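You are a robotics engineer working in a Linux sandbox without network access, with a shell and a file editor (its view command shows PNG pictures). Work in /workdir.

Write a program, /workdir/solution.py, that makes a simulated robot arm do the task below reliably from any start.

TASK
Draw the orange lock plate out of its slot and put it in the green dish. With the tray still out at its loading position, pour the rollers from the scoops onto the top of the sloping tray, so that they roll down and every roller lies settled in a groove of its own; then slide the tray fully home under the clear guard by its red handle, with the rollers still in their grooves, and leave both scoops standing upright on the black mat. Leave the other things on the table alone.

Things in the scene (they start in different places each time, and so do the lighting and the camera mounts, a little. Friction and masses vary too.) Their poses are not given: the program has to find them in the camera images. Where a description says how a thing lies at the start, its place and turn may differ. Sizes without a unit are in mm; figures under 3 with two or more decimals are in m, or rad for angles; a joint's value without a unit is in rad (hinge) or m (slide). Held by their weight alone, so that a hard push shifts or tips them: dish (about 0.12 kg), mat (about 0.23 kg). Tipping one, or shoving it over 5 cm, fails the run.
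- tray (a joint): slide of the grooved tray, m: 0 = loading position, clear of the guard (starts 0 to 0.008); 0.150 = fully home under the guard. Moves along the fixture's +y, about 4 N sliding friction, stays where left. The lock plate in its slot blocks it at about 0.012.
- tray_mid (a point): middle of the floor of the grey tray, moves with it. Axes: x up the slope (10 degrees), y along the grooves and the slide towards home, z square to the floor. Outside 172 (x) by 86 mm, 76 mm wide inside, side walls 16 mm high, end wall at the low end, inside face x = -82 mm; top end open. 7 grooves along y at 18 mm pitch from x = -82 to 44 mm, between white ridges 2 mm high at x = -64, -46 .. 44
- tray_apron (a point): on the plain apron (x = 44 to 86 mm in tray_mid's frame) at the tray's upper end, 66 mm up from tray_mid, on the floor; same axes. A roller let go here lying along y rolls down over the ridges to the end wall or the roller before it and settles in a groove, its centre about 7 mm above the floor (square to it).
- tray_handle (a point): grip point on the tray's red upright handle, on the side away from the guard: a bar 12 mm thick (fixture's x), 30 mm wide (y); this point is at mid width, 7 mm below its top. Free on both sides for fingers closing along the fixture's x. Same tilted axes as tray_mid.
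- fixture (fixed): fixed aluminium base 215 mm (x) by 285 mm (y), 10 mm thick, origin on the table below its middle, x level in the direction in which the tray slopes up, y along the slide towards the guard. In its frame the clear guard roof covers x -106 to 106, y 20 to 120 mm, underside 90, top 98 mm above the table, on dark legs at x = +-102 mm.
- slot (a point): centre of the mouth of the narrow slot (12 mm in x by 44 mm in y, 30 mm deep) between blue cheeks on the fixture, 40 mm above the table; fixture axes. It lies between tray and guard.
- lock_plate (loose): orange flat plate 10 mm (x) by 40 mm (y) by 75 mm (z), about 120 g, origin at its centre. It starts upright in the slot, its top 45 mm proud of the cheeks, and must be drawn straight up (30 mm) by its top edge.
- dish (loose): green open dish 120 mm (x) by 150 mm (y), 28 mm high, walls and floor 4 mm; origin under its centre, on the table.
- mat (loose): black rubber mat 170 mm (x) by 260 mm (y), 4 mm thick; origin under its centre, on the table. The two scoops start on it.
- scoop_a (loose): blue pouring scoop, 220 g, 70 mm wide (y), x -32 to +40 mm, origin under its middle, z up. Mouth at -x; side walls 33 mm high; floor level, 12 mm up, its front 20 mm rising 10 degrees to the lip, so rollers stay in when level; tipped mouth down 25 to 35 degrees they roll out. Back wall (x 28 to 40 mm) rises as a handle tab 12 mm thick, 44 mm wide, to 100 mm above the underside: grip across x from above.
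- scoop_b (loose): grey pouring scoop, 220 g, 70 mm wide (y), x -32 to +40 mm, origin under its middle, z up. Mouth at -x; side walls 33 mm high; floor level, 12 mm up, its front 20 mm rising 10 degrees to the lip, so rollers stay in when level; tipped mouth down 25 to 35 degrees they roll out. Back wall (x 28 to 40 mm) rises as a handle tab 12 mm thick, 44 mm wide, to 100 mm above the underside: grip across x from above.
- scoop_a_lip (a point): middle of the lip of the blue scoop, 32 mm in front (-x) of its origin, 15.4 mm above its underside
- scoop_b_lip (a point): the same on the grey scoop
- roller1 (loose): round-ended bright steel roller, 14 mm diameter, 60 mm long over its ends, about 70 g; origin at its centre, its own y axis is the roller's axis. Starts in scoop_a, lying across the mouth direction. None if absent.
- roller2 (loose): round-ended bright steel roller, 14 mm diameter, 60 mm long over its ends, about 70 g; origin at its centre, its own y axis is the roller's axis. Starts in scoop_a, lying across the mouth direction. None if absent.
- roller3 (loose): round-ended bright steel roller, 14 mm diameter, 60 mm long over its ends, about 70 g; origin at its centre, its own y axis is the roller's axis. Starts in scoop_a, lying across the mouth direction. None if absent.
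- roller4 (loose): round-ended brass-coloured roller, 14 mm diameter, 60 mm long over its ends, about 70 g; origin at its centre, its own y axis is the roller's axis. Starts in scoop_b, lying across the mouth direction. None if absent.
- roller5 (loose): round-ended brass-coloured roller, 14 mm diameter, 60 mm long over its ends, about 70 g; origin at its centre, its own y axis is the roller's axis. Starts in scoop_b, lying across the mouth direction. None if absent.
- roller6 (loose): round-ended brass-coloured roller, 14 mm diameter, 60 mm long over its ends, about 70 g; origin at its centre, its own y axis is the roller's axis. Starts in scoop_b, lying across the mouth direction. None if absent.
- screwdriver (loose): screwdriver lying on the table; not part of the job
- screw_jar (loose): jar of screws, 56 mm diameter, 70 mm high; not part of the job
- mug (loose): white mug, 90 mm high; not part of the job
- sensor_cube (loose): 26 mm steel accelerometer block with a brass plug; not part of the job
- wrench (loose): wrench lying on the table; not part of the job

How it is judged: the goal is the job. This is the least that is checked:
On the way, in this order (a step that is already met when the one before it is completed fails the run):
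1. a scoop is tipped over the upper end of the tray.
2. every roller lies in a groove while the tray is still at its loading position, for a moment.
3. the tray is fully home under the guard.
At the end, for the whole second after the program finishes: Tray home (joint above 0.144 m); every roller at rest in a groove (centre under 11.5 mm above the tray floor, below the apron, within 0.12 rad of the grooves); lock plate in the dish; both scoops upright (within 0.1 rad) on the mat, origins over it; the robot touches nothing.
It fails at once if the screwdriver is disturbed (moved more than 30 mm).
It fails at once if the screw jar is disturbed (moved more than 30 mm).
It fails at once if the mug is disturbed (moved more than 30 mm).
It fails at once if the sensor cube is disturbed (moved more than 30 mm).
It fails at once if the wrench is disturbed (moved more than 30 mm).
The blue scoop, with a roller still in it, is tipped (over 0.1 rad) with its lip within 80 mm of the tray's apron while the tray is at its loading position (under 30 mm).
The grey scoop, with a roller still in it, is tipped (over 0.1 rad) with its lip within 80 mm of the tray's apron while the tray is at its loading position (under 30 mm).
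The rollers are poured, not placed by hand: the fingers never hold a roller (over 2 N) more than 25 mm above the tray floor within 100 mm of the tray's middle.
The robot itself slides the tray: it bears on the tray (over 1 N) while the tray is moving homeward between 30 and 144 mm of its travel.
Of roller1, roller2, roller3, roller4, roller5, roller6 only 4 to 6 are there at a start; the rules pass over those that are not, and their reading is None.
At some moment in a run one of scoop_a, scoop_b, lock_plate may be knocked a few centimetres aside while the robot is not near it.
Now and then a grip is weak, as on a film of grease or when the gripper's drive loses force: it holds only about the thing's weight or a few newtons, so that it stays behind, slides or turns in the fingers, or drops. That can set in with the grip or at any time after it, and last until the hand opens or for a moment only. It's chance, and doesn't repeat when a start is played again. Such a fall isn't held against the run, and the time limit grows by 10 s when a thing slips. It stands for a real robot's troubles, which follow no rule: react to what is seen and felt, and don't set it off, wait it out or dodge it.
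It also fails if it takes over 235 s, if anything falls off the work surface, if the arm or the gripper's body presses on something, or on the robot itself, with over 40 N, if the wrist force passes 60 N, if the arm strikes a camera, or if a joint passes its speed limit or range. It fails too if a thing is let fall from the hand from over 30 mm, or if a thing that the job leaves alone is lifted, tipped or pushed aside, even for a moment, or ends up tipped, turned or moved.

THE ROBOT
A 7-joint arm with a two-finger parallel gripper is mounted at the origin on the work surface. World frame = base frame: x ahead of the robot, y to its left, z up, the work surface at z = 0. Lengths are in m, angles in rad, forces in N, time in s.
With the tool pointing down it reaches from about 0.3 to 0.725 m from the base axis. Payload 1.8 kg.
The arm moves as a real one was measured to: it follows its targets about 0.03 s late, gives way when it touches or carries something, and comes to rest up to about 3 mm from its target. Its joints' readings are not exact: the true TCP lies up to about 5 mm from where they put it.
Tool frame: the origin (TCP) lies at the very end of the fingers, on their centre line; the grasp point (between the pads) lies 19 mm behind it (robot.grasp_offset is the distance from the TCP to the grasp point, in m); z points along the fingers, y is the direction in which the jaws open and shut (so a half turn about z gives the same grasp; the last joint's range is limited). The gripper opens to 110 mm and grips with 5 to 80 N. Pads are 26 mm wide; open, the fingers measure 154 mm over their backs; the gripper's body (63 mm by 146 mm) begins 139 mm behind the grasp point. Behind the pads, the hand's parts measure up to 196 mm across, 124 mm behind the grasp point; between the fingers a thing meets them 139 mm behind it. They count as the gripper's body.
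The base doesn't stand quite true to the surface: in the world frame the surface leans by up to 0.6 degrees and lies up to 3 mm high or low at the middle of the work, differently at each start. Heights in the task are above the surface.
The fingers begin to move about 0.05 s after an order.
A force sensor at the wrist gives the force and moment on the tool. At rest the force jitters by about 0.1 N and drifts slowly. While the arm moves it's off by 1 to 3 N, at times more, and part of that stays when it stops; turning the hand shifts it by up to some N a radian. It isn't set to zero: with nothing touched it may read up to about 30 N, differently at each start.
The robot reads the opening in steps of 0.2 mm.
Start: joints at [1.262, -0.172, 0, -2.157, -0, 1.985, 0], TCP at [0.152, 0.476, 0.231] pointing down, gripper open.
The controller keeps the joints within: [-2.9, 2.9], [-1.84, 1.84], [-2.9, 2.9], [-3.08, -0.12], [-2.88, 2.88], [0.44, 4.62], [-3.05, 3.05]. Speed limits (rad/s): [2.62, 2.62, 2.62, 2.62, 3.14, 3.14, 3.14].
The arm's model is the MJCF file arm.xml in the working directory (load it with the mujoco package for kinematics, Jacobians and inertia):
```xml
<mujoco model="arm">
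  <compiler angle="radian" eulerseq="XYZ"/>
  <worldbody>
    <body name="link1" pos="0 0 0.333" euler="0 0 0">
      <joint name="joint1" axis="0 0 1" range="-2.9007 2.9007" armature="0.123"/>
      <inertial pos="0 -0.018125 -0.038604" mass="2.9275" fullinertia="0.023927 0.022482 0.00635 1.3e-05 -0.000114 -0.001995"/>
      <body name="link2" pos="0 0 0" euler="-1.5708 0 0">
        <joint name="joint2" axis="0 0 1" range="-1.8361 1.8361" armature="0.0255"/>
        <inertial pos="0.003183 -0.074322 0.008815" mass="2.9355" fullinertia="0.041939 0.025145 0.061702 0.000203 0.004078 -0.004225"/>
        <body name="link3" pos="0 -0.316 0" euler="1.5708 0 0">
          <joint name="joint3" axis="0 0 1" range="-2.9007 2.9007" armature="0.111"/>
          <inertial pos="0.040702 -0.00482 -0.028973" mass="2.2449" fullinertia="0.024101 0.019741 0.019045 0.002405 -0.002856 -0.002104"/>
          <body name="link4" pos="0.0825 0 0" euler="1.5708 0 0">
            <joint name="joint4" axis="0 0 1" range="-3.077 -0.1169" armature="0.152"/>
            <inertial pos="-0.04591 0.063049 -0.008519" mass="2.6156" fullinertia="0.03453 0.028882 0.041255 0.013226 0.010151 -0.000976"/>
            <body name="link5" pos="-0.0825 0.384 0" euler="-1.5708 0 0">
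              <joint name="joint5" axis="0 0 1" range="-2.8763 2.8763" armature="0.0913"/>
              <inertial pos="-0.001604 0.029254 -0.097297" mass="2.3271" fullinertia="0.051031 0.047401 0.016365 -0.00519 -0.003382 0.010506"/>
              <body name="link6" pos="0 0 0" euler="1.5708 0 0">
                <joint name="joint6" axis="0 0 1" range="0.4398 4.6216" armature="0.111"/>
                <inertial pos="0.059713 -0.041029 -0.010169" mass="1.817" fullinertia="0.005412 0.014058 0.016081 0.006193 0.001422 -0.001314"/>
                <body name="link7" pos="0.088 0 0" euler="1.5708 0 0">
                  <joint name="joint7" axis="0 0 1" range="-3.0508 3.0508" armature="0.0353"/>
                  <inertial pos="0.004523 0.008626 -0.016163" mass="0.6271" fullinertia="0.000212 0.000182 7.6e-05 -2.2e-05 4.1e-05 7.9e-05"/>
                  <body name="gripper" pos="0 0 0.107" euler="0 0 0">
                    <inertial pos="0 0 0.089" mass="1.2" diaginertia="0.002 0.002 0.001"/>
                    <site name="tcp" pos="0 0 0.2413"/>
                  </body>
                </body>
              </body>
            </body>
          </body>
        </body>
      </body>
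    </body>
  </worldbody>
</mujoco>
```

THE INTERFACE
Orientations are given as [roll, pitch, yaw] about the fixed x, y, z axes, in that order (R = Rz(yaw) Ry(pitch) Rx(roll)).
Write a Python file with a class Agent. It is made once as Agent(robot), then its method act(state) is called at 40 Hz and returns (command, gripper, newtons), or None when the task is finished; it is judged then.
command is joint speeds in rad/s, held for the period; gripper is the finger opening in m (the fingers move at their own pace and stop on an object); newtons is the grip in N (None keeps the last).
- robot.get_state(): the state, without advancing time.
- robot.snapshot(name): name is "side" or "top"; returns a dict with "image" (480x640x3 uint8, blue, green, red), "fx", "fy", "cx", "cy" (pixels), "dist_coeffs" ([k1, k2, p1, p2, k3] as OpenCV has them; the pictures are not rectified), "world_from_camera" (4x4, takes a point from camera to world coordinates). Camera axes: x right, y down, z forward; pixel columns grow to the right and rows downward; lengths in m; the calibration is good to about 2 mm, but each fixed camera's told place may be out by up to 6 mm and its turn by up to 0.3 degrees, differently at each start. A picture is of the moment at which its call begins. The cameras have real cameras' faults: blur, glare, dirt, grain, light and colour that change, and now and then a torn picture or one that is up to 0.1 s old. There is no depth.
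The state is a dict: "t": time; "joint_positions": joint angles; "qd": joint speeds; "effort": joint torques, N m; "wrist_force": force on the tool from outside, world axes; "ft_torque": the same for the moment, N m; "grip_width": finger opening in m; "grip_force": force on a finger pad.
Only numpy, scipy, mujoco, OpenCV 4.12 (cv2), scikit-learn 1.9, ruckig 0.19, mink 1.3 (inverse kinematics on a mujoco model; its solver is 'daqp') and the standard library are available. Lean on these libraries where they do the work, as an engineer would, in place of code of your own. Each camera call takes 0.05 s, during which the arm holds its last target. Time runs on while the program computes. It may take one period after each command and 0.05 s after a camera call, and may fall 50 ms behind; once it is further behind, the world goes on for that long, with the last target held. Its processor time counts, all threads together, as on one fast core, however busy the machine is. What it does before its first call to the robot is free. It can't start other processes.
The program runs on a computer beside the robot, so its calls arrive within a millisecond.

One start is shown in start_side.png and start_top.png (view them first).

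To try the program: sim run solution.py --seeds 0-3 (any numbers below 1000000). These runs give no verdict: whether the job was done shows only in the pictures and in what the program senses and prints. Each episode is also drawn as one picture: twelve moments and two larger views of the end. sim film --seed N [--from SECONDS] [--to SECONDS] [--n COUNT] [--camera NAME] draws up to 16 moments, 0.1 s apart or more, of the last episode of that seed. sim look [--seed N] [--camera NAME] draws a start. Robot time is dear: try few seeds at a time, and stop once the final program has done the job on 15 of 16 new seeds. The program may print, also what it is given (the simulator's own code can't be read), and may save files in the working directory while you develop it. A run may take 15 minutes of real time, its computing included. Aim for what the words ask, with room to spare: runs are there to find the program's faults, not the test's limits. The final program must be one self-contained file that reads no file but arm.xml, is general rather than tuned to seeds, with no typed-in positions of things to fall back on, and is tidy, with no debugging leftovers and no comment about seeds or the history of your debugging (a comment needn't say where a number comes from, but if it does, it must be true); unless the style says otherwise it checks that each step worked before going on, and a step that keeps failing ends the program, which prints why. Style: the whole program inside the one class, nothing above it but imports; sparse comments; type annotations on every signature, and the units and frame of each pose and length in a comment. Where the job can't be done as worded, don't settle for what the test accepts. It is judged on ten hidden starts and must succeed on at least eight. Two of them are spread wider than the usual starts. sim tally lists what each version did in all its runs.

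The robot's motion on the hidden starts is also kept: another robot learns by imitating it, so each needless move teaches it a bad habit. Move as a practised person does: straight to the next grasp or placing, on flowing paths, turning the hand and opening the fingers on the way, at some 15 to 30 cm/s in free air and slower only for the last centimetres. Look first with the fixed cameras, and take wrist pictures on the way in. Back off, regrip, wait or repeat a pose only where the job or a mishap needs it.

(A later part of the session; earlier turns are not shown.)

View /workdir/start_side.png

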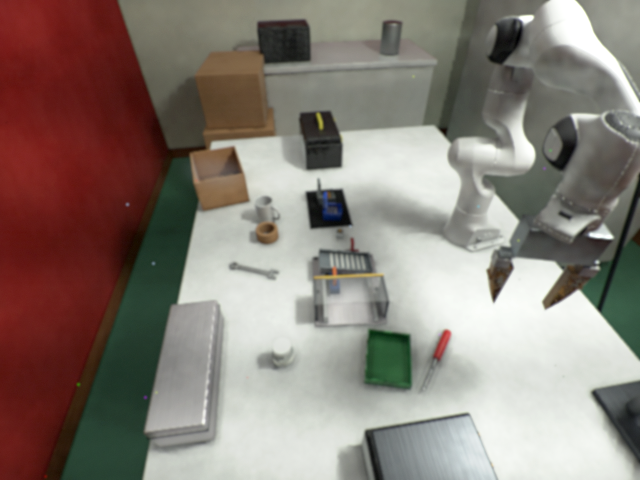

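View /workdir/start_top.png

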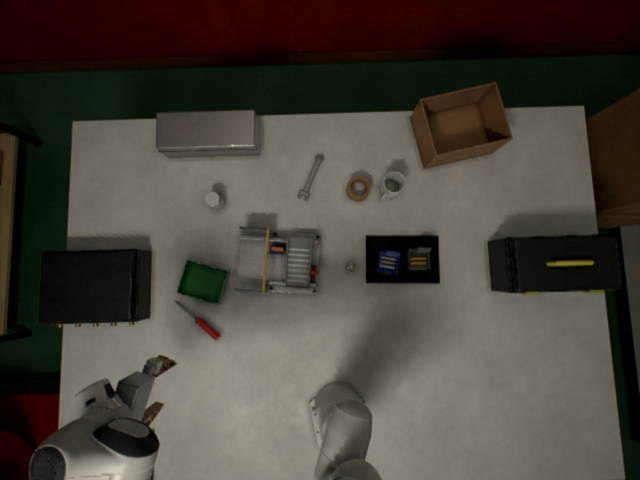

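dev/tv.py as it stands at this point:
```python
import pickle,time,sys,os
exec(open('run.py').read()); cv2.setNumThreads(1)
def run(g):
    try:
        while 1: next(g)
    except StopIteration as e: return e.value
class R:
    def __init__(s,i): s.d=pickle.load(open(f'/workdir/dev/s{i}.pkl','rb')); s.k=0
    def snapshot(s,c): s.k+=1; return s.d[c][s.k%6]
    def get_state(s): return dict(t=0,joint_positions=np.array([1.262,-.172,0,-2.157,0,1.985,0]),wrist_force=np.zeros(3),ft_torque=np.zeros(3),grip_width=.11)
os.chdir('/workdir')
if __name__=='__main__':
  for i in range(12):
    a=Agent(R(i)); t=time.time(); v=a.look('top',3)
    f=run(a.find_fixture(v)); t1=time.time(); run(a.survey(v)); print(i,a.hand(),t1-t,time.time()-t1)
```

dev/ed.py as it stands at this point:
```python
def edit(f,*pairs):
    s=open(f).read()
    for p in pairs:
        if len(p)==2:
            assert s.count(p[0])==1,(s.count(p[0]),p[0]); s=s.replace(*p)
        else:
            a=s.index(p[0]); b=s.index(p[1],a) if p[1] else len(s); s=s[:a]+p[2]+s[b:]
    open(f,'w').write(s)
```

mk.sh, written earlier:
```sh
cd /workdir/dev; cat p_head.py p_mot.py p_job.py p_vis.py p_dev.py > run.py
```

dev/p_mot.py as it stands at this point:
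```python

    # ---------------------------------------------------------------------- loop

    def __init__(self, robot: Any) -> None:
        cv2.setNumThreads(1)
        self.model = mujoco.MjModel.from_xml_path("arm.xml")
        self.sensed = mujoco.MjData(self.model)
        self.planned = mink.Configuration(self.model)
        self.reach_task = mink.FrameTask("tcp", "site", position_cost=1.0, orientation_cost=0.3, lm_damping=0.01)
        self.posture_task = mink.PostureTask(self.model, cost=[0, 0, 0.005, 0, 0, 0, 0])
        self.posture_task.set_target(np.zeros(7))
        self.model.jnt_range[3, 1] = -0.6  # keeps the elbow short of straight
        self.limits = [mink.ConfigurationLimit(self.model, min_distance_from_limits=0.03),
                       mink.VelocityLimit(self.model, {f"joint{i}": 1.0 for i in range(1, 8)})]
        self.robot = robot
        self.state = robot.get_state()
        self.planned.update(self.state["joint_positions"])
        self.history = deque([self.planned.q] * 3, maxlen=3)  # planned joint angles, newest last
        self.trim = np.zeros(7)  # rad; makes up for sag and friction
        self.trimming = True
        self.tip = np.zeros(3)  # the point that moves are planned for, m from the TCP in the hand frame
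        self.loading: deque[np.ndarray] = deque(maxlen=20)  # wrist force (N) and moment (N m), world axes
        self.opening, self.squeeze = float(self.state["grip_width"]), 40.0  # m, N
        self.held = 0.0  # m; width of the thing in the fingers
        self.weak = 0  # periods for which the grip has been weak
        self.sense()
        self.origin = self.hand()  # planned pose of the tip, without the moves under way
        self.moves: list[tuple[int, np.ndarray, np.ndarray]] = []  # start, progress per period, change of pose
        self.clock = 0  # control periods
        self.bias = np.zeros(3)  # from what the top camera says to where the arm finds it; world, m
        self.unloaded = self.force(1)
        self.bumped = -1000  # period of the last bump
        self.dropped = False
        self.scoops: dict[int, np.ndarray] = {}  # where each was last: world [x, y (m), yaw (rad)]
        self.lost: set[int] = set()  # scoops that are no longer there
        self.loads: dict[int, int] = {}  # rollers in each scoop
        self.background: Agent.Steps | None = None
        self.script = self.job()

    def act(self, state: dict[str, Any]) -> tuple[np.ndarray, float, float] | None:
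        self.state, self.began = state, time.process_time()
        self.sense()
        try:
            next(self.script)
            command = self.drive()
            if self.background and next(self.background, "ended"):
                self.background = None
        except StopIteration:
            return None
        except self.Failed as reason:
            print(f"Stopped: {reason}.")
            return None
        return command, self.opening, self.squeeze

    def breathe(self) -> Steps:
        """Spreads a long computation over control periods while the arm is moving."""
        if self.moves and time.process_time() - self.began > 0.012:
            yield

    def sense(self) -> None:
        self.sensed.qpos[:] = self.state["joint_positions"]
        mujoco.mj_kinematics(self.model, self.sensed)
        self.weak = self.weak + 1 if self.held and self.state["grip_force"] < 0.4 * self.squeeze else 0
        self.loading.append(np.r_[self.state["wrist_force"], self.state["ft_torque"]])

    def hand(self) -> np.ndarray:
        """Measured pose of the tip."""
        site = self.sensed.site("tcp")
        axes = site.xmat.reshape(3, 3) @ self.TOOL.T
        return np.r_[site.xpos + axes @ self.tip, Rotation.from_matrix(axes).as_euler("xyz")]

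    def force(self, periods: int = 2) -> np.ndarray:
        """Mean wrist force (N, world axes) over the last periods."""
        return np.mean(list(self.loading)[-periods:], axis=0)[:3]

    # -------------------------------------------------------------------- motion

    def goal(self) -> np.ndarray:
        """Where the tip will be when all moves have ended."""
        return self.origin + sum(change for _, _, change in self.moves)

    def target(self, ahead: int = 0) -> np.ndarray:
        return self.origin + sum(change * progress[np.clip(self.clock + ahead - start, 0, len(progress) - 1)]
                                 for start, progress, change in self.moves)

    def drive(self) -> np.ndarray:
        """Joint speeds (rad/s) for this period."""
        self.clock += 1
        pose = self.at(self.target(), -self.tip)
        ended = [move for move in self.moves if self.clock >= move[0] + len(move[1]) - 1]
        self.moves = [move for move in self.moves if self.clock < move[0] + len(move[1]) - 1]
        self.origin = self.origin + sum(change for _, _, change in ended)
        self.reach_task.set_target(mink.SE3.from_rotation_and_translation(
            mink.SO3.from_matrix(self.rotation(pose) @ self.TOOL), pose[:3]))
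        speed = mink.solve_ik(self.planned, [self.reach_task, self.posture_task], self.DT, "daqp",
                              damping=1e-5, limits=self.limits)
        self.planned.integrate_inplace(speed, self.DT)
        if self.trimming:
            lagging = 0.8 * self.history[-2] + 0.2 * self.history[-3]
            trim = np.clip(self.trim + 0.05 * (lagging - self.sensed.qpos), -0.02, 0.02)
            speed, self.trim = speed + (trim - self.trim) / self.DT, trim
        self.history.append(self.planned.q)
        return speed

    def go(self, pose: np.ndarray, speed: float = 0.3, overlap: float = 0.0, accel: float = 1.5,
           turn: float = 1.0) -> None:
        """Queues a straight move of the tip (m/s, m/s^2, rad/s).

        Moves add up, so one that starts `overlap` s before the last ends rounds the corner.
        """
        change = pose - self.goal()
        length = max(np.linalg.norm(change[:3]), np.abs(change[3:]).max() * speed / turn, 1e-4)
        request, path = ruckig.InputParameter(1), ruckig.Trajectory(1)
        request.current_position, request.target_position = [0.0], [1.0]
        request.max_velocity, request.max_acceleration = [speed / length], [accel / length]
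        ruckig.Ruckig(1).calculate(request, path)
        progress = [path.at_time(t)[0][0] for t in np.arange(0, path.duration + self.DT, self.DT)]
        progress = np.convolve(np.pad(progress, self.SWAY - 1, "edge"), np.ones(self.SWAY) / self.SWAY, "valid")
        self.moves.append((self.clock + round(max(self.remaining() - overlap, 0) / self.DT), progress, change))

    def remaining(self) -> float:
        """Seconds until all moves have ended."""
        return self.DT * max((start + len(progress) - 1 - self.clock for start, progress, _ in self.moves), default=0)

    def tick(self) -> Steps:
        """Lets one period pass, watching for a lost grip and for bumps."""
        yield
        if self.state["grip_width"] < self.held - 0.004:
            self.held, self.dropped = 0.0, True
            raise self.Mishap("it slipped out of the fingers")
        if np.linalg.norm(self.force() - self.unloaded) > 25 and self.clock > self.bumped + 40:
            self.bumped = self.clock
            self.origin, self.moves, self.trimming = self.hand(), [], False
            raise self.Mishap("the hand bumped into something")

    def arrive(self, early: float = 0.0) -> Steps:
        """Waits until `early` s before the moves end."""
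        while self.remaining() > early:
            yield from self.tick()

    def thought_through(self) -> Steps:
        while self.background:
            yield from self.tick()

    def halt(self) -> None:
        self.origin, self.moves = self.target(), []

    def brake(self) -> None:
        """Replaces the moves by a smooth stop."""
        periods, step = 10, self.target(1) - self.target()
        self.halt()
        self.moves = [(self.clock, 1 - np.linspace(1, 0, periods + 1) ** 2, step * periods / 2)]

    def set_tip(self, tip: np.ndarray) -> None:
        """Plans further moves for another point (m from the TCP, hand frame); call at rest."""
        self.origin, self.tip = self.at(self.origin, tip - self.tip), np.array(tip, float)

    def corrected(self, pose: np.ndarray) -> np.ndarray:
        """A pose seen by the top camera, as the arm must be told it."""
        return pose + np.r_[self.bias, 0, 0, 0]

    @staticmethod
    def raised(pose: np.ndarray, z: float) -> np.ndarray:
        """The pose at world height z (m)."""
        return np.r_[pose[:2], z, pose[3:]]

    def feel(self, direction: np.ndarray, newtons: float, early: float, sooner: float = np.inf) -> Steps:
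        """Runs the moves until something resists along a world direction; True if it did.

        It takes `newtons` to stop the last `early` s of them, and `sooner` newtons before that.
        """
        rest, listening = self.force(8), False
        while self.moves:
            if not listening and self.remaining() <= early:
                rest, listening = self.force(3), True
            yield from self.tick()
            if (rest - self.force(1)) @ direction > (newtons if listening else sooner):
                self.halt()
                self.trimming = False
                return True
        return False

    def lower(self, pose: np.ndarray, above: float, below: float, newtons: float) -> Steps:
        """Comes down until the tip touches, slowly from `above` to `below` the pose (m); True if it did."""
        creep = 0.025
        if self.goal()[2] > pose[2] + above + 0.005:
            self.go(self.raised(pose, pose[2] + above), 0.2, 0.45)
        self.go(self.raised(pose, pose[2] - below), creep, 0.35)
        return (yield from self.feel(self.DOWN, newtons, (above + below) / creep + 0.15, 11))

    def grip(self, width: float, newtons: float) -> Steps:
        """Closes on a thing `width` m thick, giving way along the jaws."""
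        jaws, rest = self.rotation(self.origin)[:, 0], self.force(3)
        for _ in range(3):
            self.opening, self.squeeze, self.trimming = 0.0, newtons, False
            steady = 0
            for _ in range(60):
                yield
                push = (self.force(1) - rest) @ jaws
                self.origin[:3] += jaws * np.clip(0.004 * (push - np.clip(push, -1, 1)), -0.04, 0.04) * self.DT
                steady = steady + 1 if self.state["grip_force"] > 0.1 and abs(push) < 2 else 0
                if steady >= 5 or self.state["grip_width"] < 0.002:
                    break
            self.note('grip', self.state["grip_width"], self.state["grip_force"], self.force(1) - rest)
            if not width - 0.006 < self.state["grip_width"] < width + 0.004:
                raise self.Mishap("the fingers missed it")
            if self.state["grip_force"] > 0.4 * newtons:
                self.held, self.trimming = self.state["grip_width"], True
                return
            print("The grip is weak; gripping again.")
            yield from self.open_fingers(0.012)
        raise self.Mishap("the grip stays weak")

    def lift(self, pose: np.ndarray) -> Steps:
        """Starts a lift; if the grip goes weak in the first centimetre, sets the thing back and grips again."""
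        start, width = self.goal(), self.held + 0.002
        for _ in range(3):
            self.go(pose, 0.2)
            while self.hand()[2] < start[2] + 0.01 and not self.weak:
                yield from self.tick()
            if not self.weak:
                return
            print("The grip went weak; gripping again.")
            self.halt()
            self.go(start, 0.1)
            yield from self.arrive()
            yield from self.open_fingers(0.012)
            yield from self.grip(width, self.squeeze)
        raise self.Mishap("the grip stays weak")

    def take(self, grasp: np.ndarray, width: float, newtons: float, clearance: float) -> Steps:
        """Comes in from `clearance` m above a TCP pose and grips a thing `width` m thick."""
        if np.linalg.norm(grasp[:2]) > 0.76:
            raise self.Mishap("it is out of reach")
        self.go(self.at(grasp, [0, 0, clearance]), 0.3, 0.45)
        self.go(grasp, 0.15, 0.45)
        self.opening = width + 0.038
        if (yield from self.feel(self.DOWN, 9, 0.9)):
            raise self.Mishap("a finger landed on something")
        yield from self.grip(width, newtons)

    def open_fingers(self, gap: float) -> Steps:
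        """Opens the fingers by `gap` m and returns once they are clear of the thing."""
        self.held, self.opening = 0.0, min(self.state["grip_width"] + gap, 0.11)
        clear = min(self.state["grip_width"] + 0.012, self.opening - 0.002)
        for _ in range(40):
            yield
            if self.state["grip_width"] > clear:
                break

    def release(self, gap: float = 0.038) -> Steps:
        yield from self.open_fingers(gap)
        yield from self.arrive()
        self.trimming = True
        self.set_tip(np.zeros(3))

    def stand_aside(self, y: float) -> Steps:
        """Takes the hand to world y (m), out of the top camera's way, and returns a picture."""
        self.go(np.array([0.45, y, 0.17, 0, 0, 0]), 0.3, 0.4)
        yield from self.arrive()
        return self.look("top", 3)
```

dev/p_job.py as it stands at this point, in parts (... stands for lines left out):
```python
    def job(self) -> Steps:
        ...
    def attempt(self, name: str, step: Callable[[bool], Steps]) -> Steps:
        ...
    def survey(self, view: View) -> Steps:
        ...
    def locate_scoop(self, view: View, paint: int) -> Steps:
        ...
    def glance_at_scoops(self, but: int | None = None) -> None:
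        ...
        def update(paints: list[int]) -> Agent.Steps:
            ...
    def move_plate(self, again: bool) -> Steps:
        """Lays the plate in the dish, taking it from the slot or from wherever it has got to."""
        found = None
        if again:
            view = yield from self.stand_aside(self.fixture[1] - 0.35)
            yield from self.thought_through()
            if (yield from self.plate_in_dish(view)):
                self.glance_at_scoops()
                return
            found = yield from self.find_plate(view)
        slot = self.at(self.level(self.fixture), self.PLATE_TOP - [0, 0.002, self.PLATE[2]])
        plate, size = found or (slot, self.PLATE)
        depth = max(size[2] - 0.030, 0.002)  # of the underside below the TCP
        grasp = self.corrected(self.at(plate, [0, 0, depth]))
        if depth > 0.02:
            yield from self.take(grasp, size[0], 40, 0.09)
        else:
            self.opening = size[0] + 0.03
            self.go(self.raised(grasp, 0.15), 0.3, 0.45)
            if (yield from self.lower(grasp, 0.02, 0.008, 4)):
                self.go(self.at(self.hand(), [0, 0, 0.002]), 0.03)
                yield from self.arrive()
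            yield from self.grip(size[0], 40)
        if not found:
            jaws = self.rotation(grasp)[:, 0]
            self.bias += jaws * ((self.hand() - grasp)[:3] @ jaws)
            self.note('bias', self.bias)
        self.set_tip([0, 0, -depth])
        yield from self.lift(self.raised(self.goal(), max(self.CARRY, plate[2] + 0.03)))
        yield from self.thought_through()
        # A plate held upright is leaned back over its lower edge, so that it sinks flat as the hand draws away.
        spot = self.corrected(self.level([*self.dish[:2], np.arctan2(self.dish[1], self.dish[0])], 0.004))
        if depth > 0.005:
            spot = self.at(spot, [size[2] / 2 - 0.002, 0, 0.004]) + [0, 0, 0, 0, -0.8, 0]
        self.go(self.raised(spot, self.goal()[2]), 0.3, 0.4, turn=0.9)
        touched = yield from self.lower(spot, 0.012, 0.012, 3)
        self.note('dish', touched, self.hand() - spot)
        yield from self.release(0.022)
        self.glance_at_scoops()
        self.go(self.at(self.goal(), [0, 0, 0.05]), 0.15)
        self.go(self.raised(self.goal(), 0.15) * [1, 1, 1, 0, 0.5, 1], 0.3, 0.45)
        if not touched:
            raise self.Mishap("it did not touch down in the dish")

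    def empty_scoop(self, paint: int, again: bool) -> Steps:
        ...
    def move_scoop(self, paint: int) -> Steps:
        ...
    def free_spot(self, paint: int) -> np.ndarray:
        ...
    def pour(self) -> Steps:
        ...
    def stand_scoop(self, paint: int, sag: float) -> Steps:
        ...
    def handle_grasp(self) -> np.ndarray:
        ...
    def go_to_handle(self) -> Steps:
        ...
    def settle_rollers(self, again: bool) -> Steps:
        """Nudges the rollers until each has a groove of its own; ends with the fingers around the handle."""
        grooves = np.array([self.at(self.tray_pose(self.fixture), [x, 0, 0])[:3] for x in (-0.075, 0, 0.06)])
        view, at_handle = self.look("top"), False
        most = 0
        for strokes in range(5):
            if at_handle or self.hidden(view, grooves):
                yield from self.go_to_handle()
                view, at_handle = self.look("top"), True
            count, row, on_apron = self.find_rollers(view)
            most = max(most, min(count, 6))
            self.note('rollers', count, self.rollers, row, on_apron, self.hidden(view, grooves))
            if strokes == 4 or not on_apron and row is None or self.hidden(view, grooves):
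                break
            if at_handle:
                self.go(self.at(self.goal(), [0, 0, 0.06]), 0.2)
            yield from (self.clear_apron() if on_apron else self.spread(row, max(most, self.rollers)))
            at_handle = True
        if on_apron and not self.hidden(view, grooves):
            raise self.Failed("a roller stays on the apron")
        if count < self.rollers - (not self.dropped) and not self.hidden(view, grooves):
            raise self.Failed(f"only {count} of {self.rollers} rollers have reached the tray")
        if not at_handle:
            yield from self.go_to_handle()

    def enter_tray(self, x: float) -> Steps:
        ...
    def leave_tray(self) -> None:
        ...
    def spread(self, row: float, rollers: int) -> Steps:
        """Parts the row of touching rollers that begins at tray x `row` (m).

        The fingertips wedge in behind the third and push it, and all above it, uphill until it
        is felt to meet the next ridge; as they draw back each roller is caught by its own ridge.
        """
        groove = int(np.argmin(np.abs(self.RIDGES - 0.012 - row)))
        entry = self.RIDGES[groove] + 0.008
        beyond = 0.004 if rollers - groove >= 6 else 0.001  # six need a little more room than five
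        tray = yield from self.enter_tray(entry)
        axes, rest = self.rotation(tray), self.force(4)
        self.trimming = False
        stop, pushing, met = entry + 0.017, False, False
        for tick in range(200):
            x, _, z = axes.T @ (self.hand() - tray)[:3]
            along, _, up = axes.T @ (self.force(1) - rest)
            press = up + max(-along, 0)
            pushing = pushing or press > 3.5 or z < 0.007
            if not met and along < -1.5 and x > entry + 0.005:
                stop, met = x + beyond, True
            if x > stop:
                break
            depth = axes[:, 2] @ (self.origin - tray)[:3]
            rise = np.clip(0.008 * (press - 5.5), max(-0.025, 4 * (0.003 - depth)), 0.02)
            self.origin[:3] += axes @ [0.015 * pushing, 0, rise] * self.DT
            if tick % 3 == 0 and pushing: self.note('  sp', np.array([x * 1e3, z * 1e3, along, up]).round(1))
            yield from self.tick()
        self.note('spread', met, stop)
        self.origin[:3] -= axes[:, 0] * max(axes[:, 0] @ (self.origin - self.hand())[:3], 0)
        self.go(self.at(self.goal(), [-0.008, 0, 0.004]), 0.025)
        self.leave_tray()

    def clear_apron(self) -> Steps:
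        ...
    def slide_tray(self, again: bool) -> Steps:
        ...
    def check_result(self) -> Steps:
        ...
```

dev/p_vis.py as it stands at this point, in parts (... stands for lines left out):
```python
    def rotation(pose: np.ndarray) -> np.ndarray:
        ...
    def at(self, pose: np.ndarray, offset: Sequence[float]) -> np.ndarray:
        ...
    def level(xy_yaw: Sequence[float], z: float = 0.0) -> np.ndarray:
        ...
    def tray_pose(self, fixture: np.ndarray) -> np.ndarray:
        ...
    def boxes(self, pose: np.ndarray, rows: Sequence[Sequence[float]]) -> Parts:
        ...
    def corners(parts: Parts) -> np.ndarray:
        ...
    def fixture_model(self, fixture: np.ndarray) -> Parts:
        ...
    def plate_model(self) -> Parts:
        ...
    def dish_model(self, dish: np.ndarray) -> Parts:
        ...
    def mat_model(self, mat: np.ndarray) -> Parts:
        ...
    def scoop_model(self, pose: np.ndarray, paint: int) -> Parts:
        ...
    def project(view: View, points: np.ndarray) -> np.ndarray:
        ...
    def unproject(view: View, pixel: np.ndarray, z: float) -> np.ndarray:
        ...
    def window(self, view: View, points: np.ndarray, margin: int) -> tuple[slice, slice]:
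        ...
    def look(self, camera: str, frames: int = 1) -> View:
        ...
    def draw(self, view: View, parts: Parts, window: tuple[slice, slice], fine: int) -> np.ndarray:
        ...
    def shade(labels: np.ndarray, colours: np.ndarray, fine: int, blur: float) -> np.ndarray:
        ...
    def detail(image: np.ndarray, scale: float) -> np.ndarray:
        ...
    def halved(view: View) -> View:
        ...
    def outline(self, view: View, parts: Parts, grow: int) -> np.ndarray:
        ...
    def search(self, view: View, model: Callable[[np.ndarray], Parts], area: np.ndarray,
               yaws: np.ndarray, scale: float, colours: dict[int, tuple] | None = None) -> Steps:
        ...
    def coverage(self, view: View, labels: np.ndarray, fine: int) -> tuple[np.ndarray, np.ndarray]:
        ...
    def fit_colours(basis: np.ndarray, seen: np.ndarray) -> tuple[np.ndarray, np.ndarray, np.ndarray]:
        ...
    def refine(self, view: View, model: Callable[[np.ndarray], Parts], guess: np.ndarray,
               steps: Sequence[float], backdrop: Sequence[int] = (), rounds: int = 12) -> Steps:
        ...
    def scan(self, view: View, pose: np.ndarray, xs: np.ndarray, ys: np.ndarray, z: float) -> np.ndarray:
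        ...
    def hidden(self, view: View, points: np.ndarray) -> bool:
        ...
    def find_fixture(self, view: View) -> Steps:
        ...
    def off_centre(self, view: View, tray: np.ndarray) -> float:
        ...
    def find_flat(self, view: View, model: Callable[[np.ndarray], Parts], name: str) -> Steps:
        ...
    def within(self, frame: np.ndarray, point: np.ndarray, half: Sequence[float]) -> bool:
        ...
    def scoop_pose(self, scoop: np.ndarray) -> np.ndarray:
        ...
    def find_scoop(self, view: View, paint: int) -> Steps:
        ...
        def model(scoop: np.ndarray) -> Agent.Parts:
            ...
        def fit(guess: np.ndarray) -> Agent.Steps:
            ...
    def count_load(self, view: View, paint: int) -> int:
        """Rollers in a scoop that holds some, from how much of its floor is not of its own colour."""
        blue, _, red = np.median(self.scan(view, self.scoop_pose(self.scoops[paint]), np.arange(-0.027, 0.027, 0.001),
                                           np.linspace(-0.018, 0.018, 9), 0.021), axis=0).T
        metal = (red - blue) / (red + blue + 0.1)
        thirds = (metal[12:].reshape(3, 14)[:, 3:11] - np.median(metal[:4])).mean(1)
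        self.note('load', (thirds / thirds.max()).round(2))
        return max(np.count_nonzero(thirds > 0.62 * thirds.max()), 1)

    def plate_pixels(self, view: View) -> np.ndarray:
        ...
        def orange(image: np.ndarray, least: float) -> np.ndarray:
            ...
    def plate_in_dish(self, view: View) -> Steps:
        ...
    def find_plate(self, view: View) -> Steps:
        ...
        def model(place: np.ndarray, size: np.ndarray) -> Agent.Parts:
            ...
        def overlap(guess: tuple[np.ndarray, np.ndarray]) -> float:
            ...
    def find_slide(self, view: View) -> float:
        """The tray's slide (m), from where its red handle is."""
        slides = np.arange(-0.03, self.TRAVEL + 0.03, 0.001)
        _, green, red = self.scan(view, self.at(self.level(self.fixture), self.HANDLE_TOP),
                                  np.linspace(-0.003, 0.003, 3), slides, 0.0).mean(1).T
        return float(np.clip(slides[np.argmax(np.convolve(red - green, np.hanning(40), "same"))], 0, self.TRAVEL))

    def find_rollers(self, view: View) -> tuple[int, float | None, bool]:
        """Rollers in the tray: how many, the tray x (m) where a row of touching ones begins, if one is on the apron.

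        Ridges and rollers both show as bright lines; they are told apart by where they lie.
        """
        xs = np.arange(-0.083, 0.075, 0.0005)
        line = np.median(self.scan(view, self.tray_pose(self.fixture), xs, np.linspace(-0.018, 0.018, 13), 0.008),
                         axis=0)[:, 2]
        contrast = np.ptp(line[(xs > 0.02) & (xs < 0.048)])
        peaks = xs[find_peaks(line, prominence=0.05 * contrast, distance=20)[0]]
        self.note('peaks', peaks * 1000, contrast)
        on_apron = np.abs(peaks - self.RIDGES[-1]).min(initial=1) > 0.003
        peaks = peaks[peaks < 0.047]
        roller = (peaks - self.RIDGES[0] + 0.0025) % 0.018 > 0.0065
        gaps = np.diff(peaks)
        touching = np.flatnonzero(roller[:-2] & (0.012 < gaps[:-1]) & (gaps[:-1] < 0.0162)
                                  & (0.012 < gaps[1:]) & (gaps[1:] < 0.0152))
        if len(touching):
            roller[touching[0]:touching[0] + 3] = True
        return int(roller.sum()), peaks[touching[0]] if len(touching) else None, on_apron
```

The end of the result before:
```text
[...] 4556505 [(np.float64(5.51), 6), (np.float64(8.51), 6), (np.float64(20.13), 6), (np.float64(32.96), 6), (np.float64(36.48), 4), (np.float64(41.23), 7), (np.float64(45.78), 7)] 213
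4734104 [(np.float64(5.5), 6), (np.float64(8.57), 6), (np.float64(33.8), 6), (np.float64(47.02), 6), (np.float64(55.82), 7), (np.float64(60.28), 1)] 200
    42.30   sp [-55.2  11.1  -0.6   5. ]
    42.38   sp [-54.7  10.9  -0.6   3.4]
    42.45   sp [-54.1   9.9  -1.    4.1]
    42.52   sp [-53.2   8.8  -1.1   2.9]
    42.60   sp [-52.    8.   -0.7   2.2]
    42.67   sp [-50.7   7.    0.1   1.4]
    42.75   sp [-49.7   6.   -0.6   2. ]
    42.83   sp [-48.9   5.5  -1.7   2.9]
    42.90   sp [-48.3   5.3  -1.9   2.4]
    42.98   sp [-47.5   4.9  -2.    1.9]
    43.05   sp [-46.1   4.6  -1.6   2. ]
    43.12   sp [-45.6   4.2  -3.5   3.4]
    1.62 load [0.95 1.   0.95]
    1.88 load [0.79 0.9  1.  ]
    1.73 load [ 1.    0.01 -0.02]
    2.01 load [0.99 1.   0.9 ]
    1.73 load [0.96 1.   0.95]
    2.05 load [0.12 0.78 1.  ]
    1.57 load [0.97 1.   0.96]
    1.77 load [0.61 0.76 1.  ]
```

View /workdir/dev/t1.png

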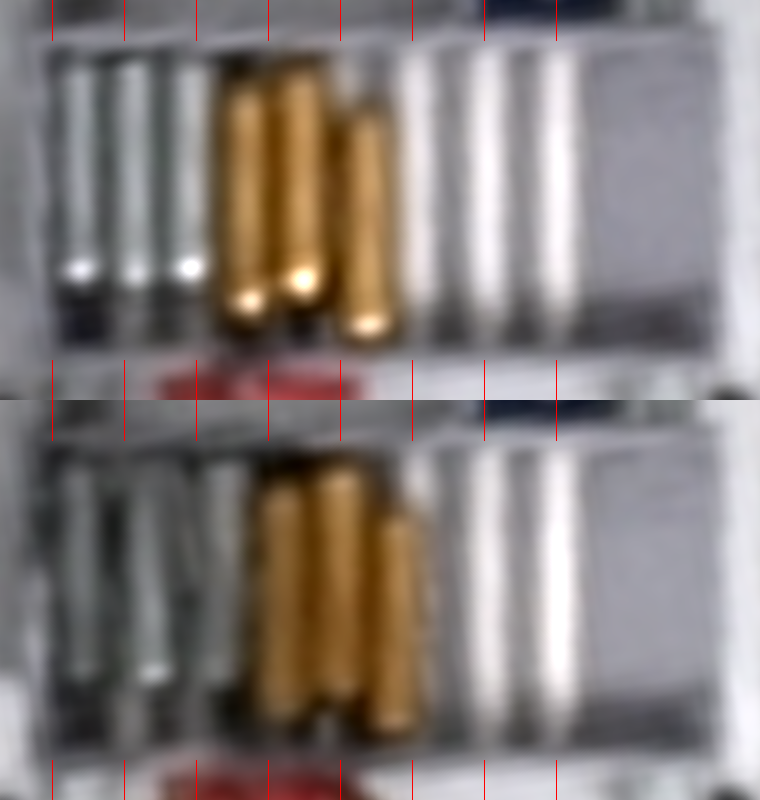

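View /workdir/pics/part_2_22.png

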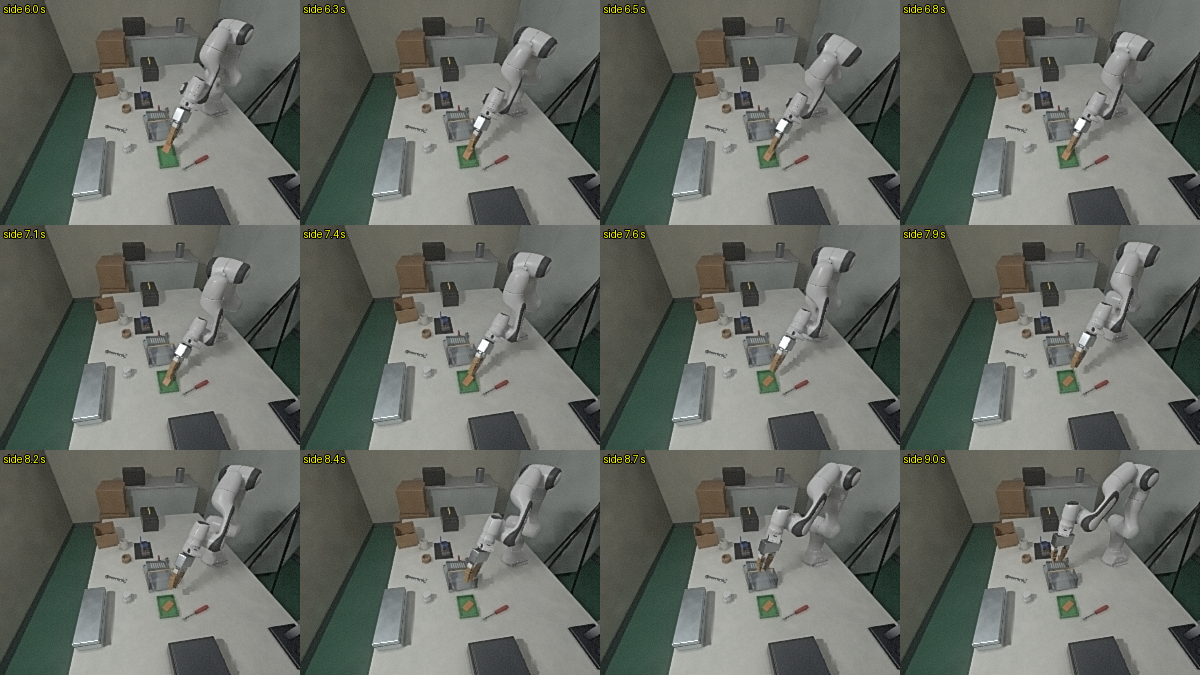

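```bash
cd /workdir/dev; cat > strokes.py <<'E'
from tv import *
import glob
a=Agent(R(0)); img=np.full((1000,1600,3),255,np.uint8); n=0
for f in sorted(glob.glob('dev/log_*.pkl'),key=os.path.getmtime)[-int(sys.argv[1]):]:
    L=pickle.load(open(f,'rb')); V=L['vars']; Rw=L['rows']
    if V.get('bias') is None: continue
    tray=a.tray_pose(V['fixture'])+np.r_[V['bias'],0,0,0]; A=a.rotation(tray)
    P=np.array([A.T@(r['hand']-tray)[:3] for r in Rw])*1e3; F=np.array([A.T@r['wrist_force'] for r in Rw]); g=np.array([r['grip_width'] for r in Rw])
    m=(g<.002)&(P[:,2]<24)&(np.abs(P[:,1])<10); idx=np.flatnonzero(m)
    if not len(idx): continue
    for seg in np.split(idx,np.flatnonzero(np.diff(idx)>1)+1):
        rest=F[seg[8:16]].mean(0); ox,oy=(n%4)*400,(n//4)*200; n+=1
        x0=-60+18*round((P[seg[10],0]+56)/18)
        pt=lambda x,y:(int(ox+(x-x0)*16),int(oy+100-y*12))
        for x in range(x0,x0+25,2): cv2.line(img,pt(x,-8),pt(x,8),(225,)*3 if (x-x0)%10 else (170,)*3)
        for y in range(-8,9,2): cv2.line(img,pt(x0,y),pt(x0+24,y),(225,)*3 if y else (120,)*3)
        for Y,c in((F[seg,0]-rest[0],(0,0,255)),(F[seg,2]-rest[2],(255,0,0)),(P[seg,2]/2,(0,160,0))):
            cv2.polylines(img,[np.int32([pt(x,np.clip(y,-8,8)) for x,y in zip(P[seg,0],Y)])],False,c,1,cv2.LINE_AA)
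        cv2.putText(img,f'{f[8:-4]} x0={x0}',(ox+200,oy+190),0,.5,(0,0,0))
cv2.imwrite('dev/t1.png',img)
E
python strokes.py 16; python - <<'E'
import pickle,glob,os,numpy as np
for f in sorted(glob.glob('log_*.pkl'),key=os.path.getmtime)[-16:]:
    V=pickle.load(open(f,'rb'))['vars']; print(f,V['dish'].round(3),np.hypot(*V['dish'][:2]).round(3))
E
```

View /workdir/dev/t1.png

```text
log_4217354.pkl [ 0.525  0.267 -0.142] 0.589
log_4327810.pkl [0.42  0.435 0.094] 0.604
log_4668896.pkl [ 0.474  0.413 -0.19 ] 0.629
log_4759346.pkl [0.525 0.288 0.038] 0.599
log_4493541.pkl [ 0.582  0.399 -0.305] 0.706
log_4721597.pkl [ 0.567  0.442 -0.251] 0.719
log_4561198.pkl [0.441 0.401 0.091] 0.595
log_4358547.pkl [0.559 0.408 0.029] 0.692
log_4434582.pkl [ 0.566  0.244 -0.209] 0.616
log_4410011.pkl [0.375 0.464 0.246] 0.597
log_4659504.pkl [ 0.418  0.314 -0.242] 0.523
log_4572225.pkl [ 0.488  0.446 -0.051] 0.661
log_4421669.pkl [ 0.456  0.427 -0.239] 0.625
log_4556505.pkl [ 0.586  0.361 -0.117] 0.688
log_4400660.pkl [ 0.478  0.394 -0.056] 0.619
log_4734104.pkl [0.587 0.382 0.293] 0.7
```

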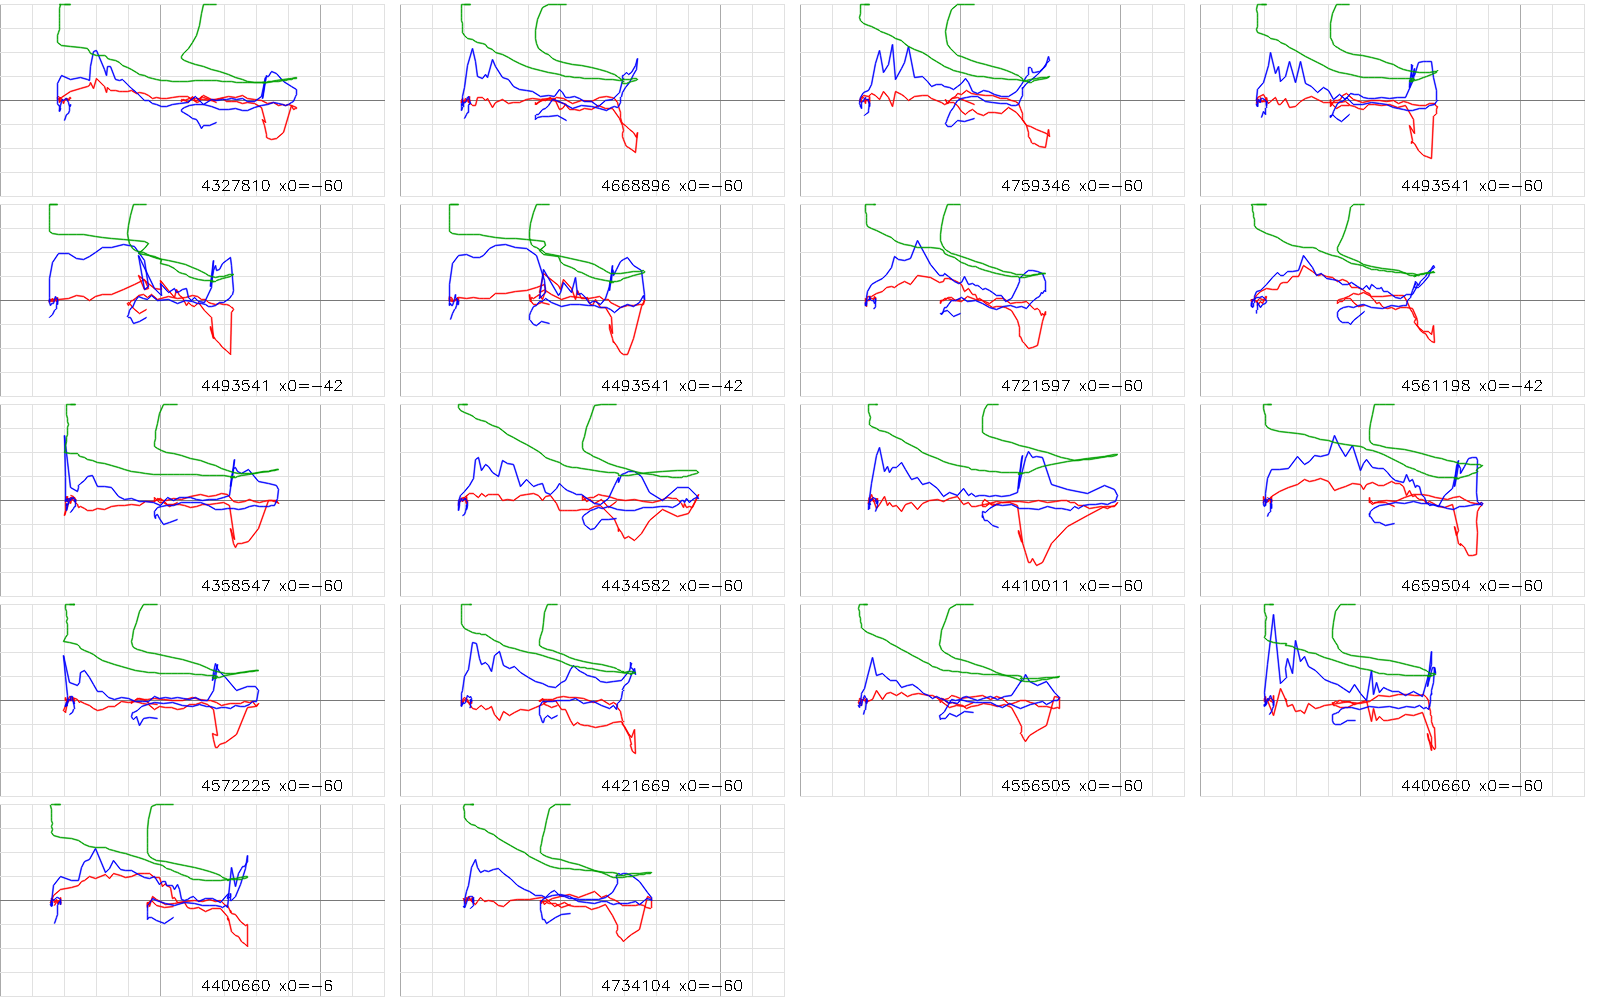

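```bash
cd /workdir/dev; python - <<'E'
from ed import edit
edit('p_mot.py',('f"joint{i}": 1.0','f"joint{i}": 1.7'))
edit('p_job.py',
("        spot = self.corrected(self.level([*self.dish[:2], np","        touched = yield from self.lower(spot",
"""        spot = self.corrected(self.level([*self.dish[:2], plate[5]], 0.004))
        if depth > 0.005:
            spot = self.at(spot, [size[2] / 2 - 0.004, 0, 0.002]) + [0, 0, 0, 0, -0.5, 0]
        self.go(self.raised(spot, self.goal()[2]), 0.3, 0.4, turn=0.7)
"""),
("so that it sinks flat as the hand draws away","so that it sinks flat as the fingers open"),
("self.release(0.022)","self.release(0.042 if depth > 0.005 else 0.015)"),
("beyond = 0.004 if rollers - groove >= 6 else 0.001","beyond = 0.0035 if rollers - groove >= 6 else 0.0005"),
("along < -1.5 and","along < -2.6 and"),
("""view, at_handle = self.look("top"), True
            count, row, on_apron = self.find_rollers(view)
""","""view, at_handle = self.look("top", 3), True
            count, row, on_apron, top = self.find_rollers(view)
            if row is None and doubts < self.rollers - count:  # a roller on top of a ridge looks like the ridge
                row, doubts = top, doubts + 1
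"""),
("        most = 0\n","        most = doubts = 0\n"),
)
edit('p_vis.py',("thirds > 0.62","thirds > 0.59"),
("tuple[int, float | None, bool]:","tuple[int, float | None, bool, float | None]:"),
("""        \"\"\"Rollers in the tray: how many, the tray x (m) where a row of touching ones begins, if one is on the apron.

        Ridges""","""        \"\"\"How many rollers are in the tray, where a row of touching ones begins, whether one is on
        the apron, and where the last one before the first gap lies; places are tray x in m.

        Ridges"""),
("        return int(roller.sum()), peaks[touching[0]] if len(touching) else None, on_apron",
"""        unbroken = peaks[np.logical_and.accumulate(roller)]
        return int(roller.sum()), min(peaks[touching], default=None), on_apron, max(unbroken, default=None)"""))
E
sh mk.sh; cd ..; cat > dev/go.sh <<'E'
cd /workdir; sim run dev/run.py --seeds $1 > dev/out.txt 2>&1; grep -v -e flat -e printed -e drawn -e ' grip ' -e ' sp ' -e ' load ' -e 'refit' -e ' fixture ' dev/out.txt
E
sh dev/go.sh 12,22,23,24
```

```text
seed 12: ran (60.13 s, 0.65 s of it while the program computed)
  peaks (forces smoothed over 0.04 s; joint_speed as a share of its limit): {'wrist_N': 10.75, 'joint_speed': 0.57}
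    id 4421669
    1.61 scoop 14 [ 0.4621 -0.3171  0.0661] 0.5039127336632404 0.6280848979949951
    1.83 scoop 4 [ 0.4628 -0.4272 -0.1947] 0.4234817570774201 0.4458028972148895
    1.83 loads {14: np.int64(3), 4: np.int64(3)}
    4.13 bias [-0.0024  0.0003  0.    ]
    7.71 dish True [ 0.0004 -0.0003 -0.0026  0.0001 -0.0008 -0.0002]
    12.78 WEAK 24.88414227962494 0.010797000000000001
    17.61 apron True [0.0005 0.0001 0.0014]
    24.33 mat True [ 0.0005  0.0006  0.001   0.0004 -0.0005 -0.0001]
    30.63 apron True [ 0.0029 -0.0001  0.0156]
    30.66 wall [ 0.2762 -0.3067  2.9218] [0.0194 0.4173 0.0183] -1.0
    32.11 apron True [-0.0003 -0.0041  0.0002]
    36.13 scoop 14 [ 0.4502 -0.3492 -0.2409] 0.05385721720988079 0.20474517345428467
    36.48 scoop 14 [ 0.553  -0.2907 -0.1026] 0.43675529457756623 0.5309287309646606
    39.38 mat True [ 0.0006  0.0005  0.0003  0.0005 -0.0005 -0.    ]
    39.51 peaks [-75.  -61.5 -47.5 -33.5 -19.   -3.    9.5  26.5  44. ] 0.5474498
    39.51 rollers 6 6 -0.075 False False
    43.96 spread True -0.042343804813891946
    46.56 peaks [-75.  -57.  -38.5 -21.   -4.   14.5  27.5  44.5] 0.6045118
    46.56 rollers 6 6 None False False
    49.11 home True 0.14733778425767274 0.14598030956609395
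    49.36 orange px 205 [-0.0003  0.0041]
    50.73 scoop 4 [ 0.4364 -0.3639 -0.0041] 0.4480901242220646 0.6171720027923584
    50.73 scoop 4 [ 0.5616 -0.2746  0.219 ] 0.18630654289924375 0.3938046097755432
    57.65 mat True [ 0.0005  0.0003 -0.0022  0.0001 -0.0009 -0.0003]
    Done.
seed 22: ran (47.47 s, 0.57 s of it while the program computed)
  peaks (forces smoothed over 0.04 s; joint_speed as a share of its limit): {'wrist_N': 10.12, 'joint_speed': 0.69}
    id 4400660
    1.42 scoop 14 [ 0.5528 -0.2912 -0.0701] 0.6315327791415095 0.7964613437652588
    1.59 scoop 4 [ 0.5503 -0.1699  0.0239] 0.5943444382290262 0.6914096474647522
    1.59 loads {14: np.int64(3), 4: np.int64(3)}
    3.79 bias [-0.0019 -0.0001  0.    ]
    6.92 dish True [ 0.0005 -0.0001 -0.0012  0.0003 -0.0012  0.0001]
    14.82 apron True [0.0002 0.     0.0002]
    21.17 mat True [ 0.0007  0.0004  0.0001  0.0008 -0.0011  0.0011]
    27.67 apron True [0.     0.0001 0.    ]
    34.39 mat True [ 0.0009 -0.      0.001  -0.0002 -0.0014  0.0014]
    34.52 peaks [-75.5 -61.5 -47.  -33.  -18.   -2.    9.5  27.   45. ] 0.35435966
    34.52 rollers 6 6 -0.0755 False False
    39.17 spread True -0.04132778462320047
    41.77 peaks [-75.  -56.5 -38.5 -21.   -2.   16.   27.5  45. ] 0.38577446
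    41.77 rollers 6 6 None False False
    44.24 home True 0.1460866470977069 0.1461122421407406
    44.49 orange px 188 [-0.001   0.0023]
    Done.
seed 23: ran (49.16 s, 0.96 s of it while the program computed)
  peaks (forces smoothed over 0.04 s; joint_speed as a share of its limit): {'wrist_N': 9.9, 'joint_speed': 0.72}
    id 4490177
    1.94 scoop 14 [ 0.4767 -0.2631 -0.1943] 0.595836315632417 0.7921062707901001
    2.19 scoop 4 [ 0.4754 -0.3806  0.1884] 0.527766455477304 0.582251250743866
    2.19 loads {14: np.int64(2), 4: np.int64(2)}
    4.54 bias [-0.0034  0.0006  0.    ]
    7.69 dish True [ 0.0004 -0.0003 -0.0013 -0.     -0.0009 -0.0001]
    16.17 apron True [ 0.0001 -0.0002 -0.    ]
    22.77 mat True [ 0.0007  0.0004 -0.0001  0.0002 -0.0008  0.0002]
    29.59 apron True [-0.     -0.0002 -0.0007]
    36.57 mat True [ 0.0007  0.0004  0.      0.0002 -0.0008  0.    ]
    36.69 peaks [-74.5 -60.5 -47.  -32.5  -8.5   9.5  27.   45. ] 0.48808867
    36.69 rollers 4 4 -0.0745 False False
    40.94 spread True -0.04625143028099772
    43.57 peaks [-73.5 -55.5 -38.  -19.5  -7.5   9.   27.   45. ] 0.4621754
    43.57 rollers 4 4 None False False
    45.97 home True 0.1444618547667467 0.14430433290546638
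    46.24 orange px 176 [-0.0279 -0.043 ]
    Done.
seed 24: ran (51.89 s, 1.44 s of it while the program computed)
  peaks (forces smoothed over 0.04 s; joint_speed as a share of its limit): {'wrist_N': 11.7, 'joint_speed': 0.66}
    id 4449938
    1.59 scoop 14 [ 0.4134 -0.2892 -0.0582] 0.6080385253288862 0.8099337816238403
    1.74 scoop 4 [ 0.4187 -0.1789 -0.2905] 0.5871624810722296 0.7646181583404541
    1.74 loads {14: np.int64(3), 4: np.int64(3)}
    4.42 bias [0.0014 0.     0.    ]
    7.72 dish True [ 0.0005 -0.0006  0.0012  0.     -0.0008 -0.0003]
    16.42 apron True [ 0.0005 -0.0003  0.0062]
    23.39 mat True [ 0.0004  0.0005  0.0004  0.0007 -0.0008  0.0011]
    30.27 apron True [ 0.0007 -0.0002  0.0071]
    34.39 scoop 4 [ 0.4472 -0.2373 -0.3428] 0.31175756241728336 0.4961492717266083
    34.77 scoop 4 [ 0.5837 -0.1234  0.1609] 0.05875338306573785 0.5861725211143494
    34.77 scoop 4 [ 0.4503 -0.2504  1.2848] 0.14338512254457902 0.48015108704566956
    34.77 scoop 4 [ 0.5947 -0.1327  1.8833] 0.048443038657375426 0.5891812443733215
    34.77 scoop 4 [ 0.4486 -0.2447 -1.7235] 0.13110941627857708 0.41824305057525635
    34.77 scoop 4 [ 0.5938 -0.1227 -1.5087] 0.04247561966467395 0.5661185383796692
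    34.77 scoop 4 [ 0.4532 -0.246   2.7748] 0.1858813862320876 0.47896596789360046
    34.77 scoop 4 [ 0.6025 -0.1175  3.2651] 0.07863333290230268 0.5387474298477173
    38.72 mat True [ 0.0007  0.0006 -0.0001  0.0005 -0.0008  0.0007]
    38.84 peaks [-75.  -61.5 -47.5 -33.5 -19.5  -3.    9.   26.   44. ] 0.52109724
    38.84 rollers 6 6 -0.075 False False
    43.54 spread True -0.04099534453073859
    46.17 peaks [-75.  -58.  -39.5 -20.5  -3.   14.5  27.   44. ] 0.53415537
    46.17 rollers 6 6 None False False
    48.72 home True 0.14530380631510692 0.1443973791777902
    48.92 orange px 202 [0.002  0.0035]
    Done.
4 run
```

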